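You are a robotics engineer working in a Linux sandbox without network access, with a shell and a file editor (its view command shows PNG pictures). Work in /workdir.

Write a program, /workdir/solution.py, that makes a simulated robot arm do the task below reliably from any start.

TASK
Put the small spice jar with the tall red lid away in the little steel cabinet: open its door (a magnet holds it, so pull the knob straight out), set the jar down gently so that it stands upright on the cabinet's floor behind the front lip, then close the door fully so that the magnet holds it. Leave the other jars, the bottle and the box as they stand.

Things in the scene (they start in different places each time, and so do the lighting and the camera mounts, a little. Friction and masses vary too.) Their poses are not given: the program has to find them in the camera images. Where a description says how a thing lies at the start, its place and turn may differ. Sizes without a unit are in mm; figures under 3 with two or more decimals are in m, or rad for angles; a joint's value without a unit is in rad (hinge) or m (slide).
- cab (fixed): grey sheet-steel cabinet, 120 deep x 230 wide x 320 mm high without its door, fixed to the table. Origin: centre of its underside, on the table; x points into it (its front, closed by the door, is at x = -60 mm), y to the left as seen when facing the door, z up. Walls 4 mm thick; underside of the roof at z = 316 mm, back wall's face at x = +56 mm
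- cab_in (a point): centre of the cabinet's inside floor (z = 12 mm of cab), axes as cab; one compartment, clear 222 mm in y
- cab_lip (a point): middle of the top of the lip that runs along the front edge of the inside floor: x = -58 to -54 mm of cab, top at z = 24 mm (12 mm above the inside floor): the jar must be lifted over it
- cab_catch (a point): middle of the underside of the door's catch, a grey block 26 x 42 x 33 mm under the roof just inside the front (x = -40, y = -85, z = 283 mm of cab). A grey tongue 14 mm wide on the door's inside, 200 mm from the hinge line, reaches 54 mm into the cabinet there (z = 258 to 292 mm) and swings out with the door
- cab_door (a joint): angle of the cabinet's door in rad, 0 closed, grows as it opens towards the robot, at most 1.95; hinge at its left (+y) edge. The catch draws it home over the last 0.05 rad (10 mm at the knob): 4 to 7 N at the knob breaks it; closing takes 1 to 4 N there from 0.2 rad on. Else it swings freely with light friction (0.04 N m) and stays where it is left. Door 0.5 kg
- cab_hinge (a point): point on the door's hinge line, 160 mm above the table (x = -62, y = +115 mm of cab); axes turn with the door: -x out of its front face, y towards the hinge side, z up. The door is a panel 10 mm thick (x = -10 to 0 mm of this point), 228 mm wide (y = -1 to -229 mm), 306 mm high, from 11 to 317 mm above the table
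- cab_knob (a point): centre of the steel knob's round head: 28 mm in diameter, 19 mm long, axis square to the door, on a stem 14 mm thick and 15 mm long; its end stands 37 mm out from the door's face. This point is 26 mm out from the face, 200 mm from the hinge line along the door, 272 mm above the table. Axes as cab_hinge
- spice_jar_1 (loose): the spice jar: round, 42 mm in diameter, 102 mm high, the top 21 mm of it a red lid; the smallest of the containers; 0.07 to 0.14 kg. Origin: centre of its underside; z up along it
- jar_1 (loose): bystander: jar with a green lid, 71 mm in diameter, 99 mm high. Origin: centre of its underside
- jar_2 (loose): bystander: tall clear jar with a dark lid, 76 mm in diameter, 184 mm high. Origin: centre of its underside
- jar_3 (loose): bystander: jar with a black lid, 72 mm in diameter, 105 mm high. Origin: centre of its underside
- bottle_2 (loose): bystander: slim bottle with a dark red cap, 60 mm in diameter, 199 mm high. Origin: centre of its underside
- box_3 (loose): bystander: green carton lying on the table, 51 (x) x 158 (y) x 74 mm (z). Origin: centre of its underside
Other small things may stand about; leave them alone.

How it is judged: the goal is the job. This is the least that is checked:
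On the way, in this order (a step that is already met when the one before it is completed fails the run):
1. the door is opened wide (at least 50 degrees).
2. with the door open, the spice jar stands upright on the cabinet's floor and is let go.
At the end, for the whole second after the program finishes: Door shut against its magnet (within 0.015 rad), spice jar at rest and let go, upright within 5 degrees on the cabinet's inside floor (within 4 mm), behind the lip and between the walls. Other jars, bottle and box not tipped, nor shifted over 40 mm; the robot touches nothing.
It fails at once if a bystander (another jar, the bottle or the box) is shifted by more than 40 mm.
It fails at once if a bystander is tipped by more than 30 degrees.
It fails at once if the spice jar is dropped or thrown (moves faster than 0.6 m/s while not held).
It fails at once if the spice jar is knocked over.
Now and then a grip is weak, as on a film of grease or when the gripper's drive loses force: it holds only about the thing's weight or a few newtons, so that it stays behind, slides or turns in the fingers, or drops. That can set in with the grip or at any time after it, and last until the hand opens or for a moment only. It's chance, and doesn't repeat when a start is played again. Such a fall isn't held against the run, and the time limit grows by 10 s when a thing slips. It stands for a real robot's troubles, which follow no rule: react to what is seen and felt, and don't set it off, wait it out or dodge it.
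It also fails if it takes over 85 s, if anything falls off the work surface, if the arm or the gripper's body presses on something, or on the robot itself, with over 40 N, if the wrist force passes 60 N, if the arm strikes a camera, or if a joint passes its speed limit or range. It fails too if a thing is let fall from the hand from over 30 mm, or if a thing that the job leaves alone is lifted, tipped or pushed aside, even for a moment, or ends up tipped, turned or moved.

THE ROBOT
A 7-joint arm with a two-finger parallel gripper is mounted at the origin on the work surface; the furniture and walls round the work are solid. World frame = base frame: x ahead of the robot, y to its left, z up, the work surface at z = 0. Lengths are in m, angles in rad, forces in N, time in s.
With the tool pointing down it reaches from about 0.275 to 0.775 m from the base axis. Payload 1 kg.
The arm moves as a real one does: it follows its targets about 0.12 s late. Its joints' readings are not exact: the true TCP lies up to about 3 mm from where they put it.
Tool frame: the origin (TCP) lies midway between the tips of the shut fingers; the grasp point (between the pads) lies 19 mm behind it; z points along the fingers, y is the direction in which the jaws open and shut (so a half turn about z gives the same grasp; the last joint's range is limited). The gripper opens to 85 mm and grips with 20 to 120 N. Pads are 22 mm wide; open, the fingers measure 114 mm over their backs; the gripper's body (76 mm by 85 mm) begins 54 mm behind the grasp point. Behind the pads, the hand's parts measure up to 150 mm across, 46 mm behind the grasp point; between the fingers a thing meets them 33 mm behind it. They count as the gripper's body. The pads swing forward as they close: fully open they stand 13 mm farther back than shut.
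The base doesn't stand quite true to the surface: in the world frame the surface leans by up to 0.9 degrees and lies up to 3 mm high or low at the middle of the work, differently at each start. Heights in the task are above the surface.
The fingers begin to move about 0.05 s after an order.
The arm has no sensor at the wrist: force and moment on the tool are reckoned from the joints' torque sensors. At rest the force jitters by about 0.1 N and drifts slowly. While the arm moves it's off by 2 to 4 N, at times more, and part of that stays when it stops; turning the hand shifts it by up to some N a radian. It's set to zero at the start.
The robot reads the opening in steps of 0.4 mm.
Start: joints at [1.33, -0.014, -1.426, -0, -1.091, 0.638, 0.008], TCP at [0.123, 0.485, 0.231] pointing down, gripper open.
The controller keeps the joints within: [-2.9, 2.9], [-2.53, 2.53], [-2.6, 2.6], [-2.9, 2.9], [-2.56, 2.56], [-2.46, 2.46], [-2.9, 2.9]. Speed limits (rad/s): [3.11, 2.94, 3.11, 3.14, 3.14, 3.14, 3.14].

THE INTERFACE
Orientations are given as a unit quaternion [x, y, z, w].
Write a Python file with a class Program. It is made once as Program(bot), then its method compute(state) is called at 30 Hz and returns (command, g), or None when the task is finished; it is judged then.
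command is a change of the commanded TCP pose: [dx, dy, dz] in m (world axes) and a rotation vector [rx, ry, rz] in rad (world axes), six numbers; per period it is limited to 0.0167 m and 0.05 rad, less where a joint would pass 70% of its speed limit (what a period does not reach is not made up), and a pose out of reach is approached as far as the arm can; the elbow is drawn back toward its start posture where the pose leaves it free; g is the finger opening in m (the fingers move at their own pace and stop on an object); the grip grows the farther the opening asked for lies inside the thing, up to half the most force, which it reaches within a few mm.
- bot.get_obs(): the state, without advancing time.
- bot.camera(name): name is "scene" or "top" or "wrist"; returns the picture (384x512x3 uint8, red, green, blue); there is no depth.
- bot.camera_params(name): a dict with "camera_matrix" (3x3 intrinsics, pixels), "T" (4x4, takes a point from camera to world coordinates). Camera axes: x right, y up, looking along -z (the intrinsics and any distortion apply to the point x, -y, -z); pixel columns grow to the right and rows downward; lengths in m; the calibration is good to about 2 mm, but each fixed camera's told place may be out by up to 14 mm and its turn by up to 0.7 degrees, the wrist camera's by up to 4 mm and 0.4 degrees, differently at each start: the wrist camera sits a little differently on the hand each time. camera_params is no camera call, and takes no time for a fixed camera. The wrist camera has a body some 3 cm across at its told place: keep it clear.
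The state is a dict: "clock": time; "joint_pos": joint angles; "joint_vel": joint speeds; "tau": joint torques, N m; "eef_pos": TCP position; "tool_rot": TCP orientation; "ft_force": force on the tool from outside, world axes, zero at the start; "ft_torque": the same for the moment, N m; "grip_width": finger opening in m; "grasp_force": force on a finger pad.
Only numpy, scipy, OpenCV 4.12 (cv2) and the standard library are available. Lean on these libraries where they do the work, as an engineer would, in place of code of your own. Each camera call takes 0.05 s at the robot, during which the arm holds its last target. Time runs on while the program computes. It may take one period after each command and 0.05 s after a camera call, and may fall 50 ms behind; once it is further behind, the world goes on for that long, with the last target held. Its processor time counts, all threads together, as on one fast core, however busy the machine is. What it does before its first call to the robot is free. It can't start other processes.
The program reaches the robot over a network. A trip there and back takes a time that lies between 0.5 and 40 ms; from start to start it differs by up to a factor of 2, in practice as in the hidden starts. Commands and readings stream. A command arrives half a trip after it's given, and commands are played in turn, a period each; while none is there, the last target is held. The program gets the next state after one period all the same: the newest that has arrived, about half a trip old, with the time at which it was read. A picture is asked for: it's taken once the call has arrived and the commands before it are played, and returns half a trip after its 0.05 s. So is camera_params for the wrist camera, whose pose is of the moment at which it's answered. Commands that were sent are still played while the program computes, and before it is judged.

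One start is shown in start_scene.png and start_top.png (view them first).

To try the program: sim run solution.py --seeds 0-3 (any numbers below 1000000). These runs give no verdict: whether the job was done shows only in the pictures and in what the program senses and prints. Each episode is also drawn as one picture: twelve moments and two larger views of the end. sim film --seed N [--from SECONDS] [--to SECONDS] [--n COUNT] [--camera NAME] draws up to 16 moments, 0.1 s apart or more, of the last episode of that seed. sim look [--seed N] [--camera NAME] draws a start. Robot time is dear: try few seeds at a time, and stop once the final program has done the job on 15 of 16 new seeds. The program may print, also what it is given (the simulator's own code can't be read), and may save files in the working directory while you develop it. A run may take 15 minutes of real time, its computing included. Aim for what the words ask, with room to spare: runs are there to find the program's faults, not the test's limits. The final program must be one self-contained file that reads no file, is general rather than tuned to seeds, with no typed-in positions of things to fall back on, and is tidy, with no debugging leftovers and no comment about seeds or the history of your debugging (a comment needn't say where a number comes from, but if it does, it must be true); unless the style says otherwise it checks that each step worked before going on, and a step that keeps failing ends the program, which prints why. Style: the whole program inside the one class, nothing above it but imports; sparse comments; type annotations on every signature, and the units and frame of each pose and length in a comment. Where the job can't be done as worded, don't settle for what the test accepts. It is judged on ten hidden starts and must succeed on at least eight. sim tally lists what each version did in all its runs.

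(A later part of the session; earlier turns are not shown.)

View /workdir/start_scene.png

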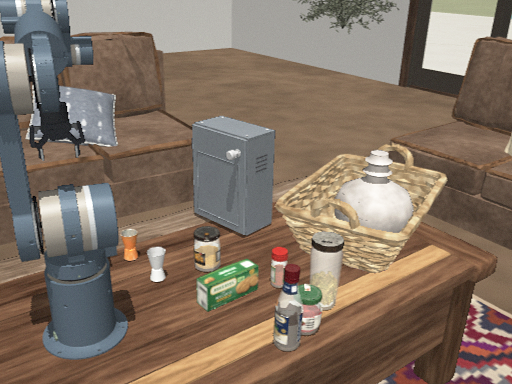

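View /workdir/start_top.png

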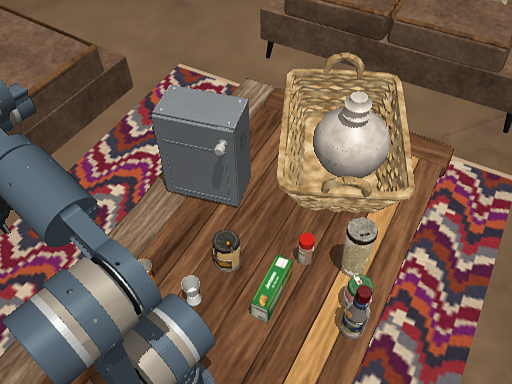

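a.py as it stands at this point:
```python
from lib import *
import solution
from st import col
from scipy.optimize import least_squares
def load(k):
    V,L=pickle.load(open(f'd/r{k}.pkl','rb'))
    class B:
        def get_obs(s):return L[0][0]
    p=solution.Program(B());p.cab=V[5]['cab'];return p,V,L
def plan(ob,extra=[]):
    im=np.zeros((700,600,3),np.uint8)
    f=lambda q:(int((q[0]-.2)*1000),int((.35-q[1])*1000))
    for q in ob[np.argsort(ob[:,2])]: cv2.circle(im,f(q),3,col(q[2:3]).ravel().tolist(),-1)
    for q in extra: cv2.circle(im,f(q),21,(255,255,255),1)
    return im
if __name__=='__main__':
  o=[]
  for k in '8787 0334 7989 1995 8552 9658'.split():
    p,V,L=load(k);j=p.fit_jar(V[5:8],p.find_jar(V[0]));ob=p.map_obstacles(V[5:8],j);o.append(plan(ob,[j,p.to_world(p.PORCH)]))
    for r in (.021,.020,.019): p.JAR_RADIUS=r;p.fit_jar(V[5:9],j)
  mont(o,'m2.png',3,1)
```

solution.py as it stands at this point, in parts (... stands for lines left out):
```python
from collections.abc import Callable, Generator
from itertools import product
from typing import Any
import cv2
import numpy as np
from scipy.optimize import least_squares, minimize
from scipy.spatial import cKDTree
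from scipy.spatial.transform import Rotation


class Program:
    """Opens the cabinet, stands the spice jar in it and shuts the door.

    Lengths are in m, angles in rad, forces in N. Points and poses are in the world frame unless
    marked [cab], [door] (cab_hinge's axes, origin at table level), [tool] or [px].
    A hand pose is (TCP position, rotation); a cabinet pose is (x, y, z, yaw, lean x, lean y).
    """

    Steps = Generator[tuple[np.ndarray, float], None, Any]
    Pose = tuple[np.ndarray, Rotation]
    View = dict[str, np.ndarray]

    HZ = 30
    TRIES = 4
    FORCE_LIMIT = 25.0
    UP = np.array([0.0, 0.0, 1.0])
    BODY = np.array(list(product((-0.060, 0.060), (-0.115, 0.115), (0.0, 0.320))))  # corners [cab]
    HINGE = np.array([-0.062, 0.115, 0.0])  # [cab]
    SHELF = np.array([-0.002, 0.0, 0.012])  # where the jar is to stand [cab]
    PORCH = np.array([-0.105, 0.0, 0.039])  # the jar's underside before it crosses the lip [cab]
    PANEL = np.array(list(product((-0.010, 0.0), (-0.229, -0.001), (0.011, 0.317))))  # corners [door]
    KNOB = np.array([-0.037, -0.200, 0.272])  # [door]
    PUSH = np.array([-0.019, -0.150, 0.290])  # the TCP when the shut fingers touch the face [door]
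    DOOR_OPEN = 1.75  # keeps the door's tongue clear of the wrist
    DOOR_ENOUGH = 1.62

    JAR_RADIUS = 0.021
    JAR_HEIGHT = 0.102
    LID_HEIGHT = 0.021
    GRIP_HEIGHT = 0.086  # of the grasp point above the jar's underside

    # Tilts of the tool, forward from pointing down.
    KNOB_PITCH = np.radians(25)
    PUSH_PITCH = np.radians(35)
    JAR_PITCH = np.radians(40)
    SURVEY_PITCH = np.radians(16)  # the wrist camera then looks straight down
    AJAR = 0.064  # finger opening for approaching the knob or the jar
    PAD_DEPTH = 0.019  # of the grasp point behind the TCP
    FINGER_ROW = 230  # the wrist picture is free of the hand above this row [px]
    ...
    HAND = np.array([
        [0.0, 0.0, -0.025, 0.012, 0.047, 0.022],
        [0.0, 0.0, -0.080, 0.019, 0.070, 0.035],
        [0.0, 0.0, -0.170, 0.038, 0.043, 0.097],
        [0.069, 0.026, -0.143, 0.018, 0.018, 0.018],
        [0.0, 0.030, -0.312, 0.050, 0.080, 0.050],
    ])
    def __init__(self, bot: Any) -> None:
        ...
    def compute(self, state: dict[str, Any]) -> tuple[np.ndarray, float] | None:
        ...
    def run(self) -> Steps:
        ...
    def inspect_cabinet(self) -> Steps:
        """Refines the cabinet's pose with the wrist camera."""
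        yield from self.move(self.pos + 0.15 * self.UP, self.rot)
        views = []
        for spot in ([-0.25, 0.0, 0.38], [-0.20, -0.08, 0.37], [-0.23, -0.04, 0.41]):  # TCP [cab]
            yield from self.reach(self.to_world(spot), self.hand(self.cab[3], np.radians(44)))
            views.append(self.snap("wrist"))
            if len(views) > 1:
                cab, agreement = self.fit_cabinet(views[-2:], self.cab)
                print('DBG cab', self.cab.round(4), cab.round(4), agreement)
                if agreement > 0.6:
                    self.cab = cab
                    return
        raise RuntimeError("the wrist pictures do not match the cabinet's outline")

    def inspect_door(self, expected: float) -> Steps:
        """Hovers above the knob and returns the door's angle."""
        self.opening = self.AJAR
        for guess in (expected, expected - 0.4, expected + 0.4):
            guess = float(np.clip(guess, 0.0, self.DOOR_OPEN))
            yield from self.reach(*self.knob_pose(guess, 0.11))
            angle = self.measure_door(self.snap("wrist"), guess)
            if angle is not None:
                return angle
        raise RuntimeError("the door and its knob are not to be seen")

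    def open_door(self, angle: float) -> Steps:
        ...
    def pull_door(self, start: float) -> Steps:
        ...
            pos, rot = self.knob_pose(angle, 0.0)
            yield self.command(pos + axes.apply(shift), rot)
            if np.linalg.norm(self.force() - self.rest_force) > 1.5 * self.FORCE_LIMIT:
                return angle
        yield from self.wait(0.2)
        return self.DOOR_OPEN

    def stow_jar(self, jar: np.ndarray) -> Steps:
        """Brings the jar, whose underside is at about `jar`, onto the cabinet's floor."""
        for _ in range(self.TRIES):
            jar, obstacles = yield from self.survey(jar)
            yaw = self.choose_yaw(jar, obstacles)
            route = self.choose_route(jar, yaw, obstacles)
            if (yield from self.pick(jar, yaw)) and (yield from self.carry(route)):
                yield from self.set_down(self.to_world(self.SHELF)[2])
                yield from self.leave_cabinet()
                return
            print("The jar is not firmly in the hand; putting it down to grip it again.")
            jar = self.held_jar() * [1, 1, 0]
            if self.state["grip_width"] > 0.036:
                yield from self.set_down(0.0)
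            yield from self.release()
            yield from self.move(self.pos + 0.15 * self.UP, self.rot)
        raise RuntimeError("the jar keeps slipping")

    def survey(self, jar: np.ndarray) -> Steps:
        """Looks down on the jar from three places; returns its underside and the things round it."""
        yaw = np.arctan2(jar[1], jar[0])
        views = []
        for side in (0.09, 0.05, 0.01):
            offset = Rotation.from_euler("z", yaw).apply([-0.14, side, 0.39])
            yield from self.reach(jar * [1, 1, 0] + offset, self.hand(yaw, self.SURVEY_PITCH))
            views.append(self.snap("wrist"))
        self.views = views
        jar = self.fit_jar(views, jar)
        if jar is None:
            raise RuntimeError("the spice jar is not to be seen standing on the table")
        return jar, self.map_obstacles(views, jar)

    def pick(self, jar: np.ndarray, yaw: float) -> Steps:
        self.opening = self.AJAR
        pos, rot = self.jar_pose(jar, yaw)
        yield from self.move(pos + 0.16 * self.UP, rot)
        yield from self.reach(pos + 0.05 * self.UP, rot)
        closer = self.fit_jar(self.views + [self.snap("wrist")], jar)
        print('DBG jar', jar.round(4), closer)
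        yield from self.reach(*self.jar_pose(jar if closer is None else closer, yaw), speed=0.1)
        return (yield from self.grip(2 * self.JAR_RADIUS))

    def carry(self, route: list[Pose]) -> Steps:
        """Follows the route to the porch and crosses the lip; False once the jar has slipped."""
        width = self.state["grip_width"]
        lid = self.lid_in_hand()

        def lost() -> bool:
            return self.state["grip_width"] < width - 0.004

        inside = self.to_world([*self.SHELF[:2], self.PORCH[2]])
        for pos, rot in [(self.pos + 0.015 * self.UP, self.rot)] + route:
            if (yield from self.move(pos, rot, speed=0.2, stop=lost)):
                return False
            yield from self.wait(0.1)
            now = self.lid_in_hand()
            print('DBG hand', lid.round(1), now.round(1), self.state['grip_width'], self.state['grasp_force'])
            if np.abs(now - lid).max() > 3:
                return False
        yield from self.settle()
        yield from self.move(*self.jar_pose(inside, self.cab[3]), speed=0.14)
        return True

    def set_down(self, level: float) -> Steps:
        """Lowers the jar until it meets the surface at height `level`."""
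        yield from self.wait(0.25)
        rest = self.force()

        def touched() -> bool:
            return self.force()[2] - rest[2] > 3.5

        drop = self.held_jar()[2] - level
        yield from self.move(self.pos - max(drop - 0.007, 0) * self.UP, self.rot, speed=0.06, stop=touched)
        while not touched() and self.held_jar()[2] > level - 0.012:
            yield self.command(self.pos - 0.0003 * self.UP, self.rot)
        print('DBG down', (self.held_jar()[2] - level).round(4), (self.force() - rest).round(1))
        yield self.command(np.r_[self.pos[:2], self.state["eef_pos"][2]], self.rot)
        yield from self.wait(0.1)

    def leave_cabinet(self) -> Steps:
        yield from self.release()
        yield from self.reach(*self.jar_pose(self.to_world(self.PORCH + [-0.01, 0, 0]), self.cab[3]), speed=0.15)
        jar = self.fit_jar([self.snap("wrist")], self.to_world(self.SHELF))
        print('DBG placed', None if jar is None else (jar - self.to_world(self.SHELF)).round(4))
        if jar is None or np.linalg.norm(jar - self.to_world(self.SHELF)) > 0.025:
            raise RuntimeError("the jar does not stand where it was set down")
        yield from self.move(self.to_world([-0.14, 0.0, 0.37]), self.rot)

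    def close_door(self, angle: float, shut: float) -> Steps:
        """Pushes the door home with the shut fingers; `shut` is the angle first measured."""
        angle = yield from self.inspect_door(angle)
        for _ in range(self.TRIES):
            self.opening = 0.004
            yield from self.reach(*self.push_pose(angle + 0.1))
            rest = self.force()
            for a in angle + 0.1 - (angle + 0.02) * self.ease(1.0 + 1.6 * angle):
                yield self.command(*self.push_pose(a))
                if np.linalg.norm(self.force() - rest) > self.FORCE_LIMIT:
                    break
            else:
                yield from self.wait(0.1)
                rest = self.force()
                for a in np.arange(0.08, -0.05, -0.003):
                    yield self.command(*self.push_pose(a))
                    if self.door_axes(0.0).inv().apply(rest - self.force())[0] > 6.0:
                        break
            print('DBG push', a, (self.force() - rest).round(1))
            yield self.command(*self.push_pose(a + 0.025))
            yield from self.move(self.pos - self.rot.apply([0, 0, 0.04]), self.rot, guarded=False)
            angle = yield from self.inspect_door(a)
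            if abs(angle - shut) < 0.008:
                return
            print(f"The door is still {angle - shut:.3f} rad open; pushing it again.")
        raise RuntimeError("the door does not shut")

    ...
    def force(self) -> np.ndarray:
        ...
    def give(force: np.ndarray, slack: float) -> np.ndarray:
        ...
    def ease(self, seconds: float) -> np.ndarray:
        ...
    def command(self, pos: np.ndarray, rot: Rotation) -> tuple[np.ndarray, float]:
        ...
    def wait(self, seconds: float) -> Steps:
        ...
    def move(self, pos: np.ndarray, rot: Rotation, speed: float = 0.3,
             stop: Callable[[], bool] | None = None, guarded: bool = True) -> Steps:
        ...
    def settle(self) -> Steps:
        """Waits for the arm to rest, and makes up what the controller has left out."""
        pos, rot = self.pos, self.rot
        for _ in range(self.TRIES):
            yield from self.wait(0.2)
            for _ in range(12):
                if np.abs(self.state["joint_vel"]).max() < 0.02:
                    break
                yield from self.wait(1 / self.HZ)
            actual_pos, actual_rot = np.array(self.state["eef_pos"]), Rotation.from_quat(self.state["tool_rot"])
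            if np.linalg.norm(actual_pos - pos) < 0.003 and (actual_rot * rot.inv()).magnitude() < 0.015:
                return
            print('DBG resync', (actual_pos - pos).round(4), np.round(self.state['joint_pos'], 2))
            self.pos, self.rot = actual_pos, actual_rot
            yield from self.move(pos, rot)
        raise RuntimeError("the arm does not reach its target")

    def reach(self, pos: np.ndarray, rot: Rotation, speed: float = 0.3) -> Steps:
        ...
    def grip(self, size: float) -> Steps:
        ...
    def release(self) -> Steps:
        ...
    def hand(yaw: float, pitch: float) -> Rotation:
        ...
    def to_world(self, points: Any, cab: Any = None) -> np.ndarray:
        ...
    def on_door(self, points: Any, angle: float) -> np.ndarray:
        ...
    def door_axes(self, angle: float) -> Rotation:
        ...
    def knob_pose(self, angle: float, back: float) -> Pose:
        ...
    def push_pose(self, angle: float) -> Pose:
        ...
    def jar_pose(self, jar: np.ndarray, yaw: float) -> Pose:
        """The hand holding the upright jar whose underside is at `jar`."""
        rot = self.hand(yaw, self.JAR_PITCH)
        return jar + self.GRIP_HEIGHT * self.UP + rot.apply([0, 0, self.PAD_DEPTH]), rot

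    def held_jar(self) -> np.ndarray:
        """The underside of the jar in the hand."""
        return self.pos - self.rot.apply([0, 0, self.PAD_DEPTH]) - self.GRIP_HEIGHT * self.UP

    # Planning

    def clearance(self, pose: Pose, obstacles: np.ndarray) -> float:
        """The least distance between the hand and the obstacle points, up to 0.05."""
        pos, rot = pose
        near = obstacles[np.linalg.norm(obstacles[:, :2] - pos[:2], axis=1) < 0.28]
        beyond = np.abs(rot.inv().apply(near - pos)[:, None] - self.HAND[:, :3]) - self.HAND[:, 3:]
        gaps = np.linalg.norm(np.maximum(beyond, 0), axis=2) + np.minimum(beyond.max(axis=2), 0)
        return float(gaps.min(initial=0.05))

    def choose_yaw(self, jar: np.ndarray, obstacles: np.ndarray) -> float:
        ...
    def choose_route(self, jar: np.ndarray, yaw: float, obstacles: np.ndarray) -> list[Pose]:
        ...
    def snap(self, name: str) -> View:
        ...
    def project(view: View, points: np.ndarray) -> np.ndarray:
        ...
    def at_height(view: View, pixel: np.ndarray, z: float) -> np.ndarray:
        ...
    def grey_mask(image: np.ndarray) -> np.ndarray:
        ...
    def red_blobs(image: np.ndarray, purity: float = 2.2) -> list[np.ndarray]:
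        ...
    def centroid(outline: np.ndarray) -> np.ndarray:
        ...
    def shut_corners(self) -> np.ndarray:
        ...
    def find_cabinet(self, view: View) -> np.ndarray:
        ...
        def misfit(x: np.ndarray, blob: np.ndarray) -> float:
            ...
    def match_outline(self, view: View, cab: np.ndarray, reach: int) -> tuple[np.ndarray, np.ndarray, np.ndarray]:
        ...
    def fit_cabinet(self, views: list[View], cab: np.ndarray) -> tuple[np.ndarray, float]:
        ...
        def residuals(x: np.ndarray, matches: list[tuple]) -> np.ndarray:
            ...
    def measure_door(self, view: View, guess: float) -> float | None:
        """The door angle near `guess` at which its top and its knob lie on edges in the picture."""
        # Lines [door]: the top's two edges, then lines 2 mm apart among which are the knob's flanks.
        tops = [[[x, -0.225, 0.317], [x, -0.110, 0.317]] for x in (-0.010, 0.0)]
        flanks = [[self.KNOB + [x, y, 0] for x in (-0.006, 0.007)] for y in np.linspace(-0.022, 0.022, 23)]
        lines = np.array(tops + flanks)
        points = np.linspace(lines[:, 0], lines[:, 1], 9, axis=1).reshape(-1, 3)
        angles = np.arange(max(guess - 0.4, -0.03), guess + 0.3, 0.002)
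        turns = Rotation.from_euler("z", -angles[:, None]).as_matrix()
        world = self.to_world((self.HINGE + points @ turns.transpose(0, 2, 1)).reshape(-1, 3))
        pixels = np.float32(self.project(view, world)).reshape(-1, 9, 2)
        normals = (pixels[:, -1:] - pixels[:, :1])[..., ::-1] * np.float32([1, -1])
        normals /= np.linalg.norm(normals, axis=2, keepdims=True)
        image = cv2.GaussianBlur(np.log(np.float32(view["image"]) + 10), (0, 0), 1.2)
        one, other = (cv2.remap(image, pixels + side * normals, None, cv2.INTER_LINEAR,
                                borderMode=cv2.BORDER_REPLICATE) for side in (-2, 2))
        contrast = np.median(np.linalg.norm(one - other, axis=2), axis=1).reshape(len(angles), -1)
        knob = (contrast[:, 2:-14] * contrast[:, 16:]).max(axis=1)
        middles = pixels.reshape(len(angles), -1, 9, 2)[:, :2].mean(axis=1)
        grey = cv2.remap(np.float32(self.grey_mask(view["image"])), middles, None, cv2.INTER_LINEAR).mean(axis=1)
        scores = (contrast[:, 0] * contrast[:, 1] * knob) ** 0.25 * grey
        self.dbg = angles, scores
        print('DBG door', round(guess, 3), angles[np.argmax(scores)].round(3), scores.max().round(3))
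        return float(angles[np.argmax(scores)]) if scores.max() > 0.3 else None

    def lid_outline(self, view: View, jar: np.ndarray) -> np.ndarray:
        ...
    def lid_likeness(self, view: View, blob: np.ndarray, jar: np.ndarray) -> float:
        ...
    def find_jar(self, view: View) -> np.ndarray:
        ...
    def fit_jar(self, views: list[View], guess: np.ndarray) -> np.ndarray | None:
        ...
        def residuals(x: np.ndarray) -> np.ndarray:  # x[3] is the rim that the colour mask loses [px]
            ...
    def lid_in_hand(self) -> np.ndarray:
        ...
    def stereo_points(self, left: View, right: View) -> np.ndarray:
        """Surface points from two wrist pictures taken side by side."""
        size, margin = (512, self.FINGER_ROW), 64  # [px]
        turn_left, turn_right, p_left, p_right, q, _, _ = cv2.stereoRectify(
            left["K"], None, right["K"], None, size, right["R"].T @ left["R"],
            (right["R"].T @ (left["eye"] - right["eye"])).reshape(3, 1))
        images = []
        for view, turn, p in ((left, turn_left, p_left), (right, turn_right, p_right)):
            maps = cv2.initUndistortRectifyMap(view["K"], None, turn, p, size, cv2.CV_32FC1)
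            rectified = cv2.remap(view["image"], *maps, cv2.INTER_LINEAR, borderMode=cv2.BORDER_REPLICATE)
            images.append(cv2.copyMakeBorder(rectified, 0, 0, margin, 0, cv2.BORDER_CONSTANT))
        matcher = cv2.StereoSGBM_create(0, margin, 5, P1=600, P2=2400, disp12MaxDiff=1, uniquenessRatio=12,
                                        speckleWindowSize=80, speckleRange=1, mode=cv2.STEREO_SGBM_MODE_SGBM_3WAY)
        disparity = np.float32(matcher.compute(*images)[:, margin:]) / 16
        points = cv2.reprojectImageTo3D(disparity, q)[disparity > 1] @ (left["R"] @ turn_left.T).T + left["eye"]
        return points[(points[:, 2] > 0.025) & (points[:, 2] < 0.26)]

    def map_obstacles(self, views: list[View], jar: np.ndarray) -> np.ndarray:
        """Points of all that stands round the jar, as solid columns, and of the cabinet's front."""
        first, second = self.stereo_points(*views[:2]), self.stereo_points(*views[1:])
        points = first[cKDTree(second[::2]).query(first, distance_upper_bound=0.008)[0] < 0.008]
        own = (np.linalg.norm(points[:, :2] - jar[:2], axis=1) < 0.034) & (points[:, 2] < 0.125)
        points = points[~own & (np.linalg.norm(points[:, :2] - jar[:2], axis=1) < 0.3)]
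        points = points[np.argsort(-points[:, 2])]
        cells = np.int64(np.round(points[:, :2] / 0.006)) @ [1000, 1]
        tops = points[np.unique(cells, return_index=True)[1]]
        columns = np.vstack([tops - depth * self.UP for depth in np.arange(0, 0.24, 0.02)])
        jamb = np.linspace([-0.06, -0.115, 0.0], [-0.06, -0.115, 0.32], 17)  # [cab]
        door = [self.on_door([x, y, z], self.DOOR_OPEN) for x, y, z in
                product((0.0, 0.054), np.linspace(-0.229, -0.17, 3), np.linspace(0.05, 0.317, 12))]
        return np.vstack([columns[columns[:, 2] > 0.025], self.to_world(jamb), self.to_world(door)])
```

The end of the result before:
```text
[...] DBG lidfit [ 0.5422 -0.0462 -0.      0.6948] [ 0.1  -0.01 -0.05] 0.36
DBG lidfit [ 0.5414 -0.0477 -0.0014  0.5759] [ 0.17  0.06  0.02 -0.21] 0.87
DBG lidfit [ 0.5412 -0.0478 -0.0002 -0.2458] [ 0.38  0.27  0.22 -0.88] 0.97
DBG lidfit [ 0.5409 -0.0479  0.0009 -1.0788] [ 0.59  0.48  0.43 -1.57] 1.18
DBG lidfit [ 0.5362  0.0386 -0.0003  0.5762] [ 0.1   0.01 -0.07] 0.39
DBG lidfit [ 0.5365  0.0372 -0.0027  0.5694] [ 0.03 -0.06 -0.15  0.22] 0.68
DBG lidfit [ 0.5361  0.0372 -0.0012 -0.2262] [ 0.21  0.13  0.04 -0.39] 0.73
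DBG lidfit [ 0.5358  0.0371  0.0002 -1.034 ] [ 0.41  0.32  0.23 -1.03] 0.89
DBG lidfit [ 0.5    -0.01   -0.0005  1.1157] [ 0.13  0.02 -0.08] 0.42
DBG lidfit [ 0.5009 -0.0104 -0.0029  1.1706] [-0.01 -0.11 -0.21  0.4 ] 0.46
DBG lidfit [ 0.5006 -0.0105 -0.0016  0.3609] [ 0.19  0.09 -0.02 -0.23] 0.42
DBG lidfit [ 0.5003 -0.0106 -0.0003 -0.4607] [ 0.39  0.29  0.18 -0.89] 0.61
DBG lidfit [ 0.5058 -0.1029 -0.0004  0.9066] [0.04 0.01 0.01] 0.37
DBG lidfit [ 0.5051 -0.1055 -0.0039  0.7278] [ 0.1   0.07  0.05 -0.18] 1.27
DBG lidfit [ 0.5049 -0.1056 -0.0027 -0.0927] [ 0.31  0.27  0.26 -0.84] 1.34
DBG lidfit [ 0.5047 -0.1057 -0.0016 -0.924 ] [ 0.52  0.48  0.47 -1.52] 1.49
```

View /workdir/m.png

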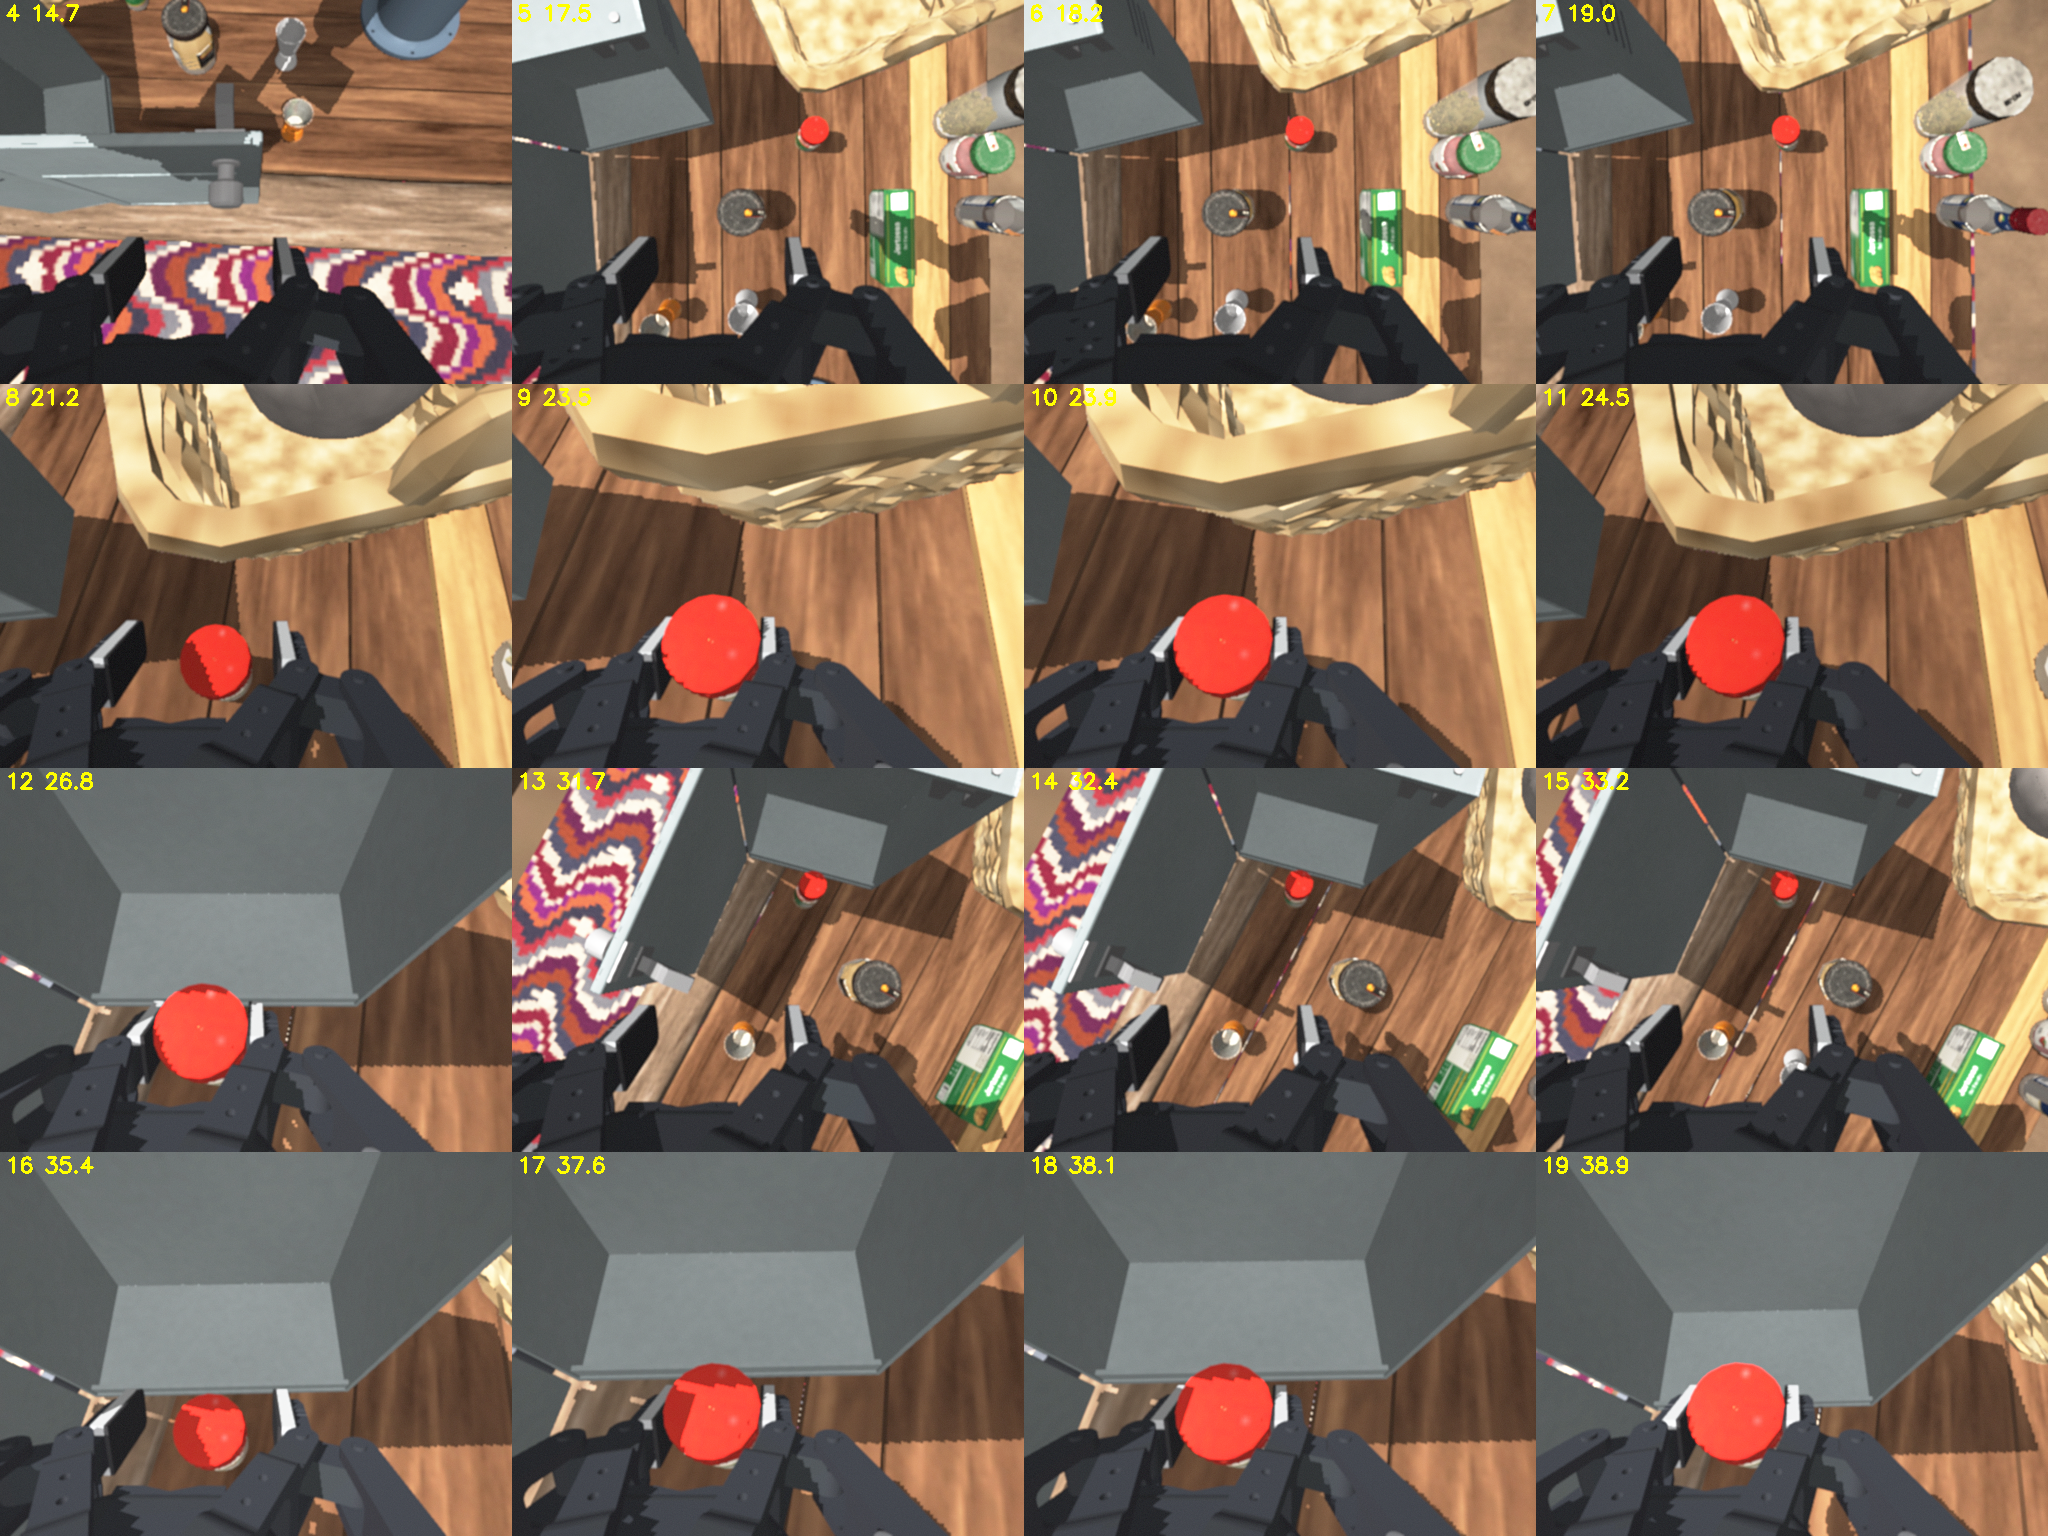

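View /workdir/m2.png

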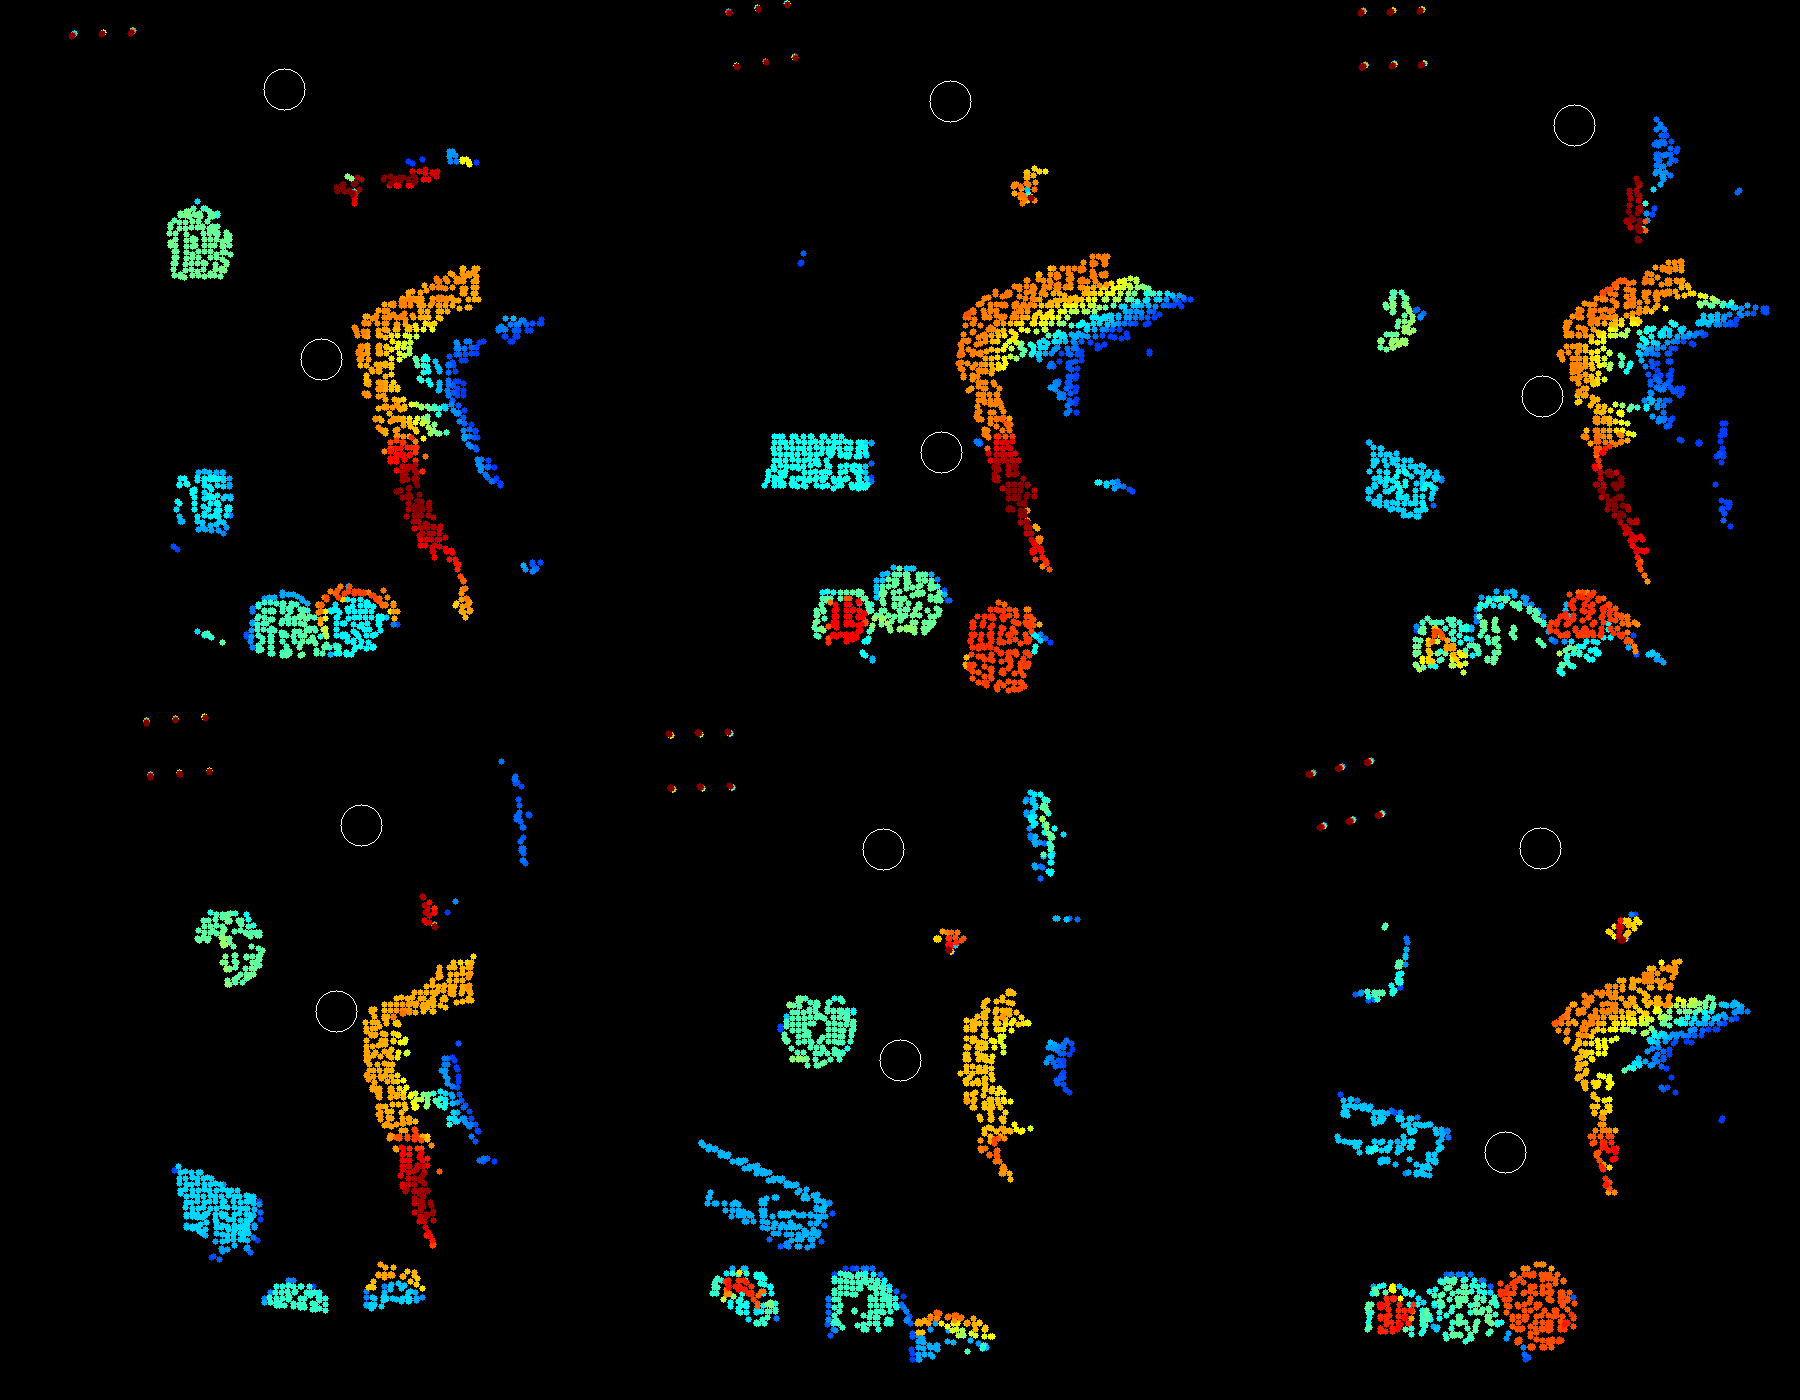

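```bash
cd /workdir; cat > ed.py <<'E'
s=open('solution.py').read()
def rep(a,b):
    global s
    assert a in s,a
    s=s.replace(a,b)
def between(a,b,new):
    global s
    i=s.index(a);j=s.index(b,i);s=s[:i]+new+s[j:]
def save(): open('solution.py','w').write(s)
E
python3 - <<'E'
from ed import *
rep("([-0.25, 0.0, 0.38], [-0.20, -0.08, 0.37], [-0.23, -0.04, 0.41])","([-0.21, -0.01, 0.38], [-0.19, -0.09, 0.37], [-0.23, -0.05, 0.40])")
rep("np.radians(44)","self.JAR_PITCH")
rep("""        for guess in (expected, expected - 0.4, expected + 0.4):
            guess = float(np.clip(guess, 0.0, self.DOOR_OPEN))
""","""        expected = float(np.clip(expected, 0.0, self.DOOR_OPEN))
        for guess in [expected] + sorted((0.3, 0.95, 1.6), key=lambda a: abs(a - expected)):
""")
between("    def stow_jar","    def survey",'''    def stow_jar(self, jar: np.ndarray) -> Steps:
        """Brings the jar, whose underside is at about `jar`, onto the cabinet's floor."""
        for _ in range(self.TRIES):
            jar, views = yield from self.survey(jar)
            obstacles = self.map_obstacles(views, jar)
            yaw = self.choose_yaw(jar, obstacles)
            route = self.choose_route(jar, yaw, obstacles)
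            if (yield from self.pick(jar, yaw, views)) and (yield from self.carry(route)):
                yield from self.shelve()
                return
            print("The jar is not firmly in the hand; putting it down to grip it again.")
            jar = yield from self.put_back(route, obstacles)
        raise RuntimeError("the jar keeps slipping")

''')
between("    def survey","    def set_down",'''    def survey(self, jar: np.ndarray) -> Steps:
        """Looks down on the jar from three places in a row; returns its underside and the pictures."""
        views = []
        for side in (0.09, 0.05, 0.01):
            offset = self.door_axes(0.0).apply([-0.14, side, 0.39])
            yield from self.reach(jar * [1, 1, 0] + offset, self.hand(self.cab[3], self.SURVEY_PITCH))
            views.append(self.snap("wrist"))
        jar = self.fit_jar(views, jar * [1, 1, 0])
        if jar is None:
            raise RuntimeError("the spice jar is not to be seen standing on the table")
        return jar, views

    def pick(self, jar: np.ndarray, yaw: float, views: list[View]) -> Steps:
        """Comes straight down over the jar and grips it; True if it is between the pads."""
        self.opening = self.AJAR
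        pos, rot = self.jar_pose(jar, yaw)
        yield from self.move(pos + 0.17 * self.UP, rot)
        yield from self.reach(pos + 0.05 * self.UP, rot)
        closer = self.fit_jar(views + [self.snap("wrist")], jar)
        print('DBG jar', jar.round(4), closer)
        yield from self.reach(*self.jar_pose(jar if closer is None else closer, yaw), speed=0.1)
        return (yield from self.grip(2 * self.JAR_RADIUS))

    def carry(self, route: np.ndarray) -> Steps:
        """Lifts the jar a little, then follows the route; False as soon as the jar slips."""
        width = self.state["grip_width"]
        lid = self.lid_in_hand()

        def loose() -> bool:
            return self.state["grip_width"] < width - 0.004 or self.state["grasp_force"] < 25.0

        for pos, rot in [(self.pos + 0.015 * self.UP, self.rot)] + [self.jar_pose(p[:3], p[3]) for p in route]:
            if (yield from self.move(pos, rot, speed=0.2, stop=loose)):
                return False
            yield from self.wait(0.15)
            now = self.lid_in_hand()
            print('DBG hand', lid.round(1), now.round(1), self.state['grip_width'], self.state['grasp_force'])
            if np.abs(now - lid).max() > 3.0:
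                return False
        return True

    def put_back(self, route: np.ndarray, obstacles: np.ndarray) -> Steps:
        """Stands a slipping jar on the nearest free spot of its route; returns about where it is."""
        if self.state["grip_width"] > 1.6 * self.JAR_RADIUS:
            here = np.r_[self.held_jar(), self.rot.as_euler("ZYX")[0]]
            spots = sorted([here, *self.track(route)], key=lambda p: np.linalg.norm(p[:2] - here[:2]))
            spot = next((p for p in spots if self.room(p * [1, 1, 0, 1], obstacles) > 0.005), route[0])
            yield from self.move(*self.jar_pose(np.r_[spot[:2], here[2]], spot[3]), speed=0.2)
            yield from self.set_down(0.0)
        jar = self.held_jar()
        yield from self.release()
        yield from self.move(np.r_[self.pos[:2], 0.26], self.rot)
        return jar

    def shelve(self) -> Steps:
        """Takes the jar from the porch over the lip, sets it down and checks that it stands."""
        shelf = self.to_world(self.SHELF)
        yield from self.settle()
        yield from self.move(*self.jar_pose(self.to_world([*self.SHELF[:2], self.PORCH[2]]), self.cab[3]), speed=0.14)
        yield from self.set_down(shelf[2])
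        yield from self.release()
        yield from self.reach(*self.jar_pose(self.to_world(self.PORCH), self.cab[3]), speed=0.15)
        jar = self.fit_jar([self.snap("wrist")], shelf)
        print('DBG placed', None if jar is None else (jar - shelf).round(4))
        if jar is None or np.linalg.norm(jar - shelf) > 0.03:
            raise RuntimeError("the jar does not stand where it was set down")
        yield from self.move(self.to_world([-0.14, 0.0, 0.37]), self.rot)

''')
between("    def leave_cabinet","    def close_door","")
rep("< 0.003 and","< 0.0045 and")
between("    def clearance","    # Vision",'''    def hand_room(self, place: np.ndarray, obstacles: np.ndarray) -> float:
        """The least distance, up to 0.05, from the obstacles to the hand holding the jar at `place`."""
        pos, rot = self.jar_pose(place[:3], place[3])
        near = obstacles[np.linalg.norm(obstacles[:, :2] - pos[:2], axis=1) < 0.14 + 0.6 * obstacles[:, 2]]
        beyond = np.abs(rot.inv().apply(near - pos)[:, None] - self.HAND[:, :3]) - self.HAND[:, 3:]
        gaps = np.linalg.norm(np.maximum(beyond, 0), axis=2) + np.minimum(beyond.max(axis=2), 0)
        return float(gaps.min(initial=0.05))

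    def room(self, place: np.ndarray, obstacles: np.ndarray) -> float:
        """The same for hand and jar together."""
        beside = obstacles[obstacles[:, 2] > place[2] - 0.02, :2]
        gap = np.linalg.norm(beside - place[:2], axis=1).min(initial=1.0) - self.JAR_RADIUS
        return min(float(gap), self.hand_room(place, obstacles))

    @staticmethod
    def track(route: np.ndarray) -> np.ndarray:
        """Places along a route, about 25 mm or 0.2 rad apart."""
        legs = [np.linspace(a, b, 2 + int(np.linalg.norm((b - a) / [0.025, 0.025, 0.025, 0.2])))[1:]
                for a, b in zip(route, route[1:])]
        return np.vstack([route[:1], *legs])

    def choose_yaw(self, jar: np.ndarray, obstacles: np.ndarray) -> float:
        """A direction from which the hand has room to grip the jar and the elbow is not cramped."""
        options = []
        for yaw in np.arctan2(jar[1], jar[0]) + np.radians(np.arange(-80, 81, 8)):
            pos, rot = self.jar_pose(jar, yaw)
            wrist = pos + rot.apply([0, 0, self.HAND[-1, 2]])
            cramp = max(0.30 - np.hypot(*wrist[:2]), 0)
            room = self.hand_room(np.r_[jar, yaw], obstacles)
            options.append((min(room, 0.025) - 0.006 * abs(yaw - self.cab[3]) - 0.2 * cramp, room, yaw))
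        _, room, yaw = max(options)
        print('DBG yaw', round(np.degrees(yaw)), round(room, 4), [round(o[1] * 1e3) for o in options])
        if room < 0.0:
            raise RuntimeError("there is no room for the hand beside the jar")
        return yaw

    def choose_route(self, jar: np.ndarray, yaw: float, obstacles: np.ndarray) -> np.ndarray:
        """The places of the lowest clear way from above the jar to the porch."""
        start, porch = np.r_[jar, yaw], np.r_[self.to_world(self.PORCH), self.cab[3]]
        across = np.array([start[1] - porch[1], porch[0] - start[0], 0, 0])
        across /= max(np.linalg.norm(across), 0.05)
        start_room = self.room(start, obstacles)
        bends = [(0.5, 0.0), *product((0.5, 0.15), (0.03, -0.03, 0.06)), (0.3, 0.09), (0.5, -0.06)]
        for rise, (share, bend) in product((0.0, 0.06, 0.095, 0.21), bends):
            corner = start + share * (porch - start) + bend * across
            route = np.array([start, corner, porch] if bend else [start, porch])
            route[:, 2] = porch[2] + rise
            if all(self.room(p, obstacles) > min(0.018, start_room - 0.003 + 0.2 * np.linalg.norm(p[:2] - jar[:2]))
                   for p in self.track(route)):
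                print('DBG route', rise, share, bend, round(start_room, 4))
                return np.vstack([route, porch]) if rise else route
        raise RuntimeError("there is no clear way from the jar to the cabinet")

''')
rep("(x, y, z, yaw, lean x, lean y).\n","(x, y, z, yaw, lean x, lean y);\n    a place is (x, y, z) of the held jar's underside and the hand's yaw.\n")
rep("np.median(np.linalg.norm(one - other, axis=2), axis=1)","np.linalg.norm(one - other, axis=2).mean(axis=1)")
rep("scores.max() > 0.3","scores.max() > 0.2")
rep("JAR_RADIUS = 0.021","JAR_RADIUS = 0.021")
between("        disparity = np.float32(matcher","    def map_obstacles",'''        disparity = np.float32(matcher.compute(*images)[:, margin:]) / 16
        valid = disparity > 5

        def cloud(offset: float) -> np.ndarray:
            points = cv2.reprojectImageTo3D(disparity + np.float32(offset), q)[valid]
            return points @ (left["R"] @ turn_left.T).T + left["eye"]

        # Play in the joints shifts all disparities alike; the table top at z = 0 shows by how much.
        heights = cloud(0.0)[:, 2]
        table = np.abs(heights) < 0.035
        points = cloud(-np.median(disparity[valid][table] * heights[table]) / left["eye"][2] if table.any() else 0.0)
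        return points[(points[:, 2] > 0.03) & (points[:, 2] < 0.26)]

''')
rep("distance_upper_bound=0.008)[0] < 0.008","distance_upper_bound=0.01)[0] < 0.01")
between("        jamb = ","self.to_world(door)])","")
rep("self.to_world(door)])",'''        heights = np.linspace(0.017, 0.317, 16)
        front = list(product([-0.06], np.linspace(-0.115, 0.115, 13), heights))  # [cab]
        panel = list(product([0.0], np.linspace(-0.229, 0.0, 12), heights))  # [door]
        tongue = list(product((0.027, 0.054), (-0.207, -0.193), (0.258, 0.275, 0.292)))  # [door]
        cabinet = self.to_world(np.vstack([front, self.on_door(panel + tongue, self.DOOR_ENOUGH)]))
        return np.vstack([columns[columns[:, 2] > 0.025], cabinet])''')
rep("DOOR_ENOUGH = 1.62","DOOR_ENOUGH = 1.68")
save()
E
cat > b.py <<'E'
from a import *
import time,io,contextlib
o=[]
for k in '8787 0334 7989 1995 8552 9658 3574'.split():
    p,V,L=load(k)
    with contextlib.redirect_stdout(io.StringIO()):
        j=p.fit_jar(V[5:8],p.find_jar(V[0]));out=[]
        for i,g in((3,0),(4,1.75),(-2,1.75),(-1,0)):
            a0=p.measure_door(V[i],g);a,s=p.dbg;out.append((round(a0,3),round(float(s.max()),2),round(float(s[abs(a-a0)>.03].max()),2)))
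        p.measure_door(V[4],1.2);out.append(round(float(p.dbg[1].max()),2));p.measure_door(V[3],.5);out.append(round(float(p.dbg[1].max()),2))
    print(k,out)
    t=time.time();ob=p.map_obstacles(V[5:8],j);y=p.choose_yaw(j,ob);r=p.choose_route(j,y,ob);print(time.time()-t)
    o.append(plan(ob,p.track(r)))
mont(o,'m2.png',4,.8)
E
python3 b.py
```

View /workdir/m2.png

```text
8787 [(0.0, 1.04, 0.39), (1.76, 0.35, 0.24), (1.76, 0.38, 0.26), (0.0, 1.07, 0.34), 0.1, 0.22]
DBG yaw 7 0.0171 [-16, -18, -13, -8, -5, -4, -1, 0, 4, 9, 14, 17, 14, 8, 4, 1, 2, 0, -5, -12, -16]
DBG route 0.0 0.5 0.03 0.0126
0.2909574508666992
0334 [(-0.002, 1.24, 0.44), (1.766, 0.92, 0.43), (1.766, 0.95, 0.46), (-0.004, 1.28, 0.43), 0.08, 0.21]
DBG yaw 21 0.0206 [-25, -18, -19, -19, -14, -12, -8, -5, 2, 7, 11, 16, 17, 21, 21, 14, 9, 6, 1, 1, -4]
DBG route 0.0 0.5 0.06 0.0174
0.3589792251586914
7989 [(0.002, 1.12, 0.48), (1.754, 1.08, 0.38), (1.756, 1.04, 0.38), (0.004, 1.1, 0.47), 0.04, 0.37]
DBG yaw 19 0.0108 [-21, -19, -18, -17, -14, -10, -7, -3, -4, -3, 1, 5, 10, 11, 6, 6, 2, -1, -6, -9, -15]
DBG route 0.0 0.15 0.06 0.0108
0.2549567222595215
1995 [(0.012, 0.76, 0.33), (1.756, 0.8, 0.3), (1.756, 0.78, 0.3), (0.012, 0.77, 0.31), 0.09, 0.3]
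DBG yaw -20 0.011 [-6, -3, -1, 2, 5, 8, 10, 11, 9, 7, 3, 0, -4, -7, -8, -9, -13, -17, -18, -18, -18]
DBG route 0.0 0.5 0.03 0.0098
0.14203190803527832
8552 [(0.01, 0.88, 0.34), (1.764, 0.49, 0.27), (1.764, 0.47, 0.29), (0.012, 0.89, 0.34), 0.06, 0.24]
DBG yaw 7 0.0014 [-6, -6, -5, -1, 1, 0, 0, 1, 1, 1, 1, 1, -1, -6, -4, -6, -6, -5, -4, -1, -2]
DBG route 0.06 0.5 0.0 0.0014
0.30858445167541504
9658 [(0.0, 0.98, 0.44), (1.766, 0.67, 0.34), (1.764, 0.66, 0.34), (0.0, 0.99, 0.39), 0.07, 0.3]
DBG yaw 21 0.0362 [1, 5, 11, 13, 15, 21, 28, 33, 35, 36, 36, 36, 36, 36, 36, 34, 30, 21, 14, 12, 1]
DBG route 0.0 0.5 0.03 0.0362
0.26471543312072754
3574 [(0.004, 0.9, 0.36), (1.77, 0.67, 0.27), (1.77, 0.67, 0.27), (0.006, 0.92, 0.34), 0.04, 0.2]
DBG yaw -76 0.0219 [-1, 9, 17, 22, 20, 15, 12, 13, 12, 6, 2, 1, -1, -3, -4, -7, -11, -12, -17, -19, -19]
DBG route 0.0 0.15 0.06 0.0219
0.5210094451904297
```

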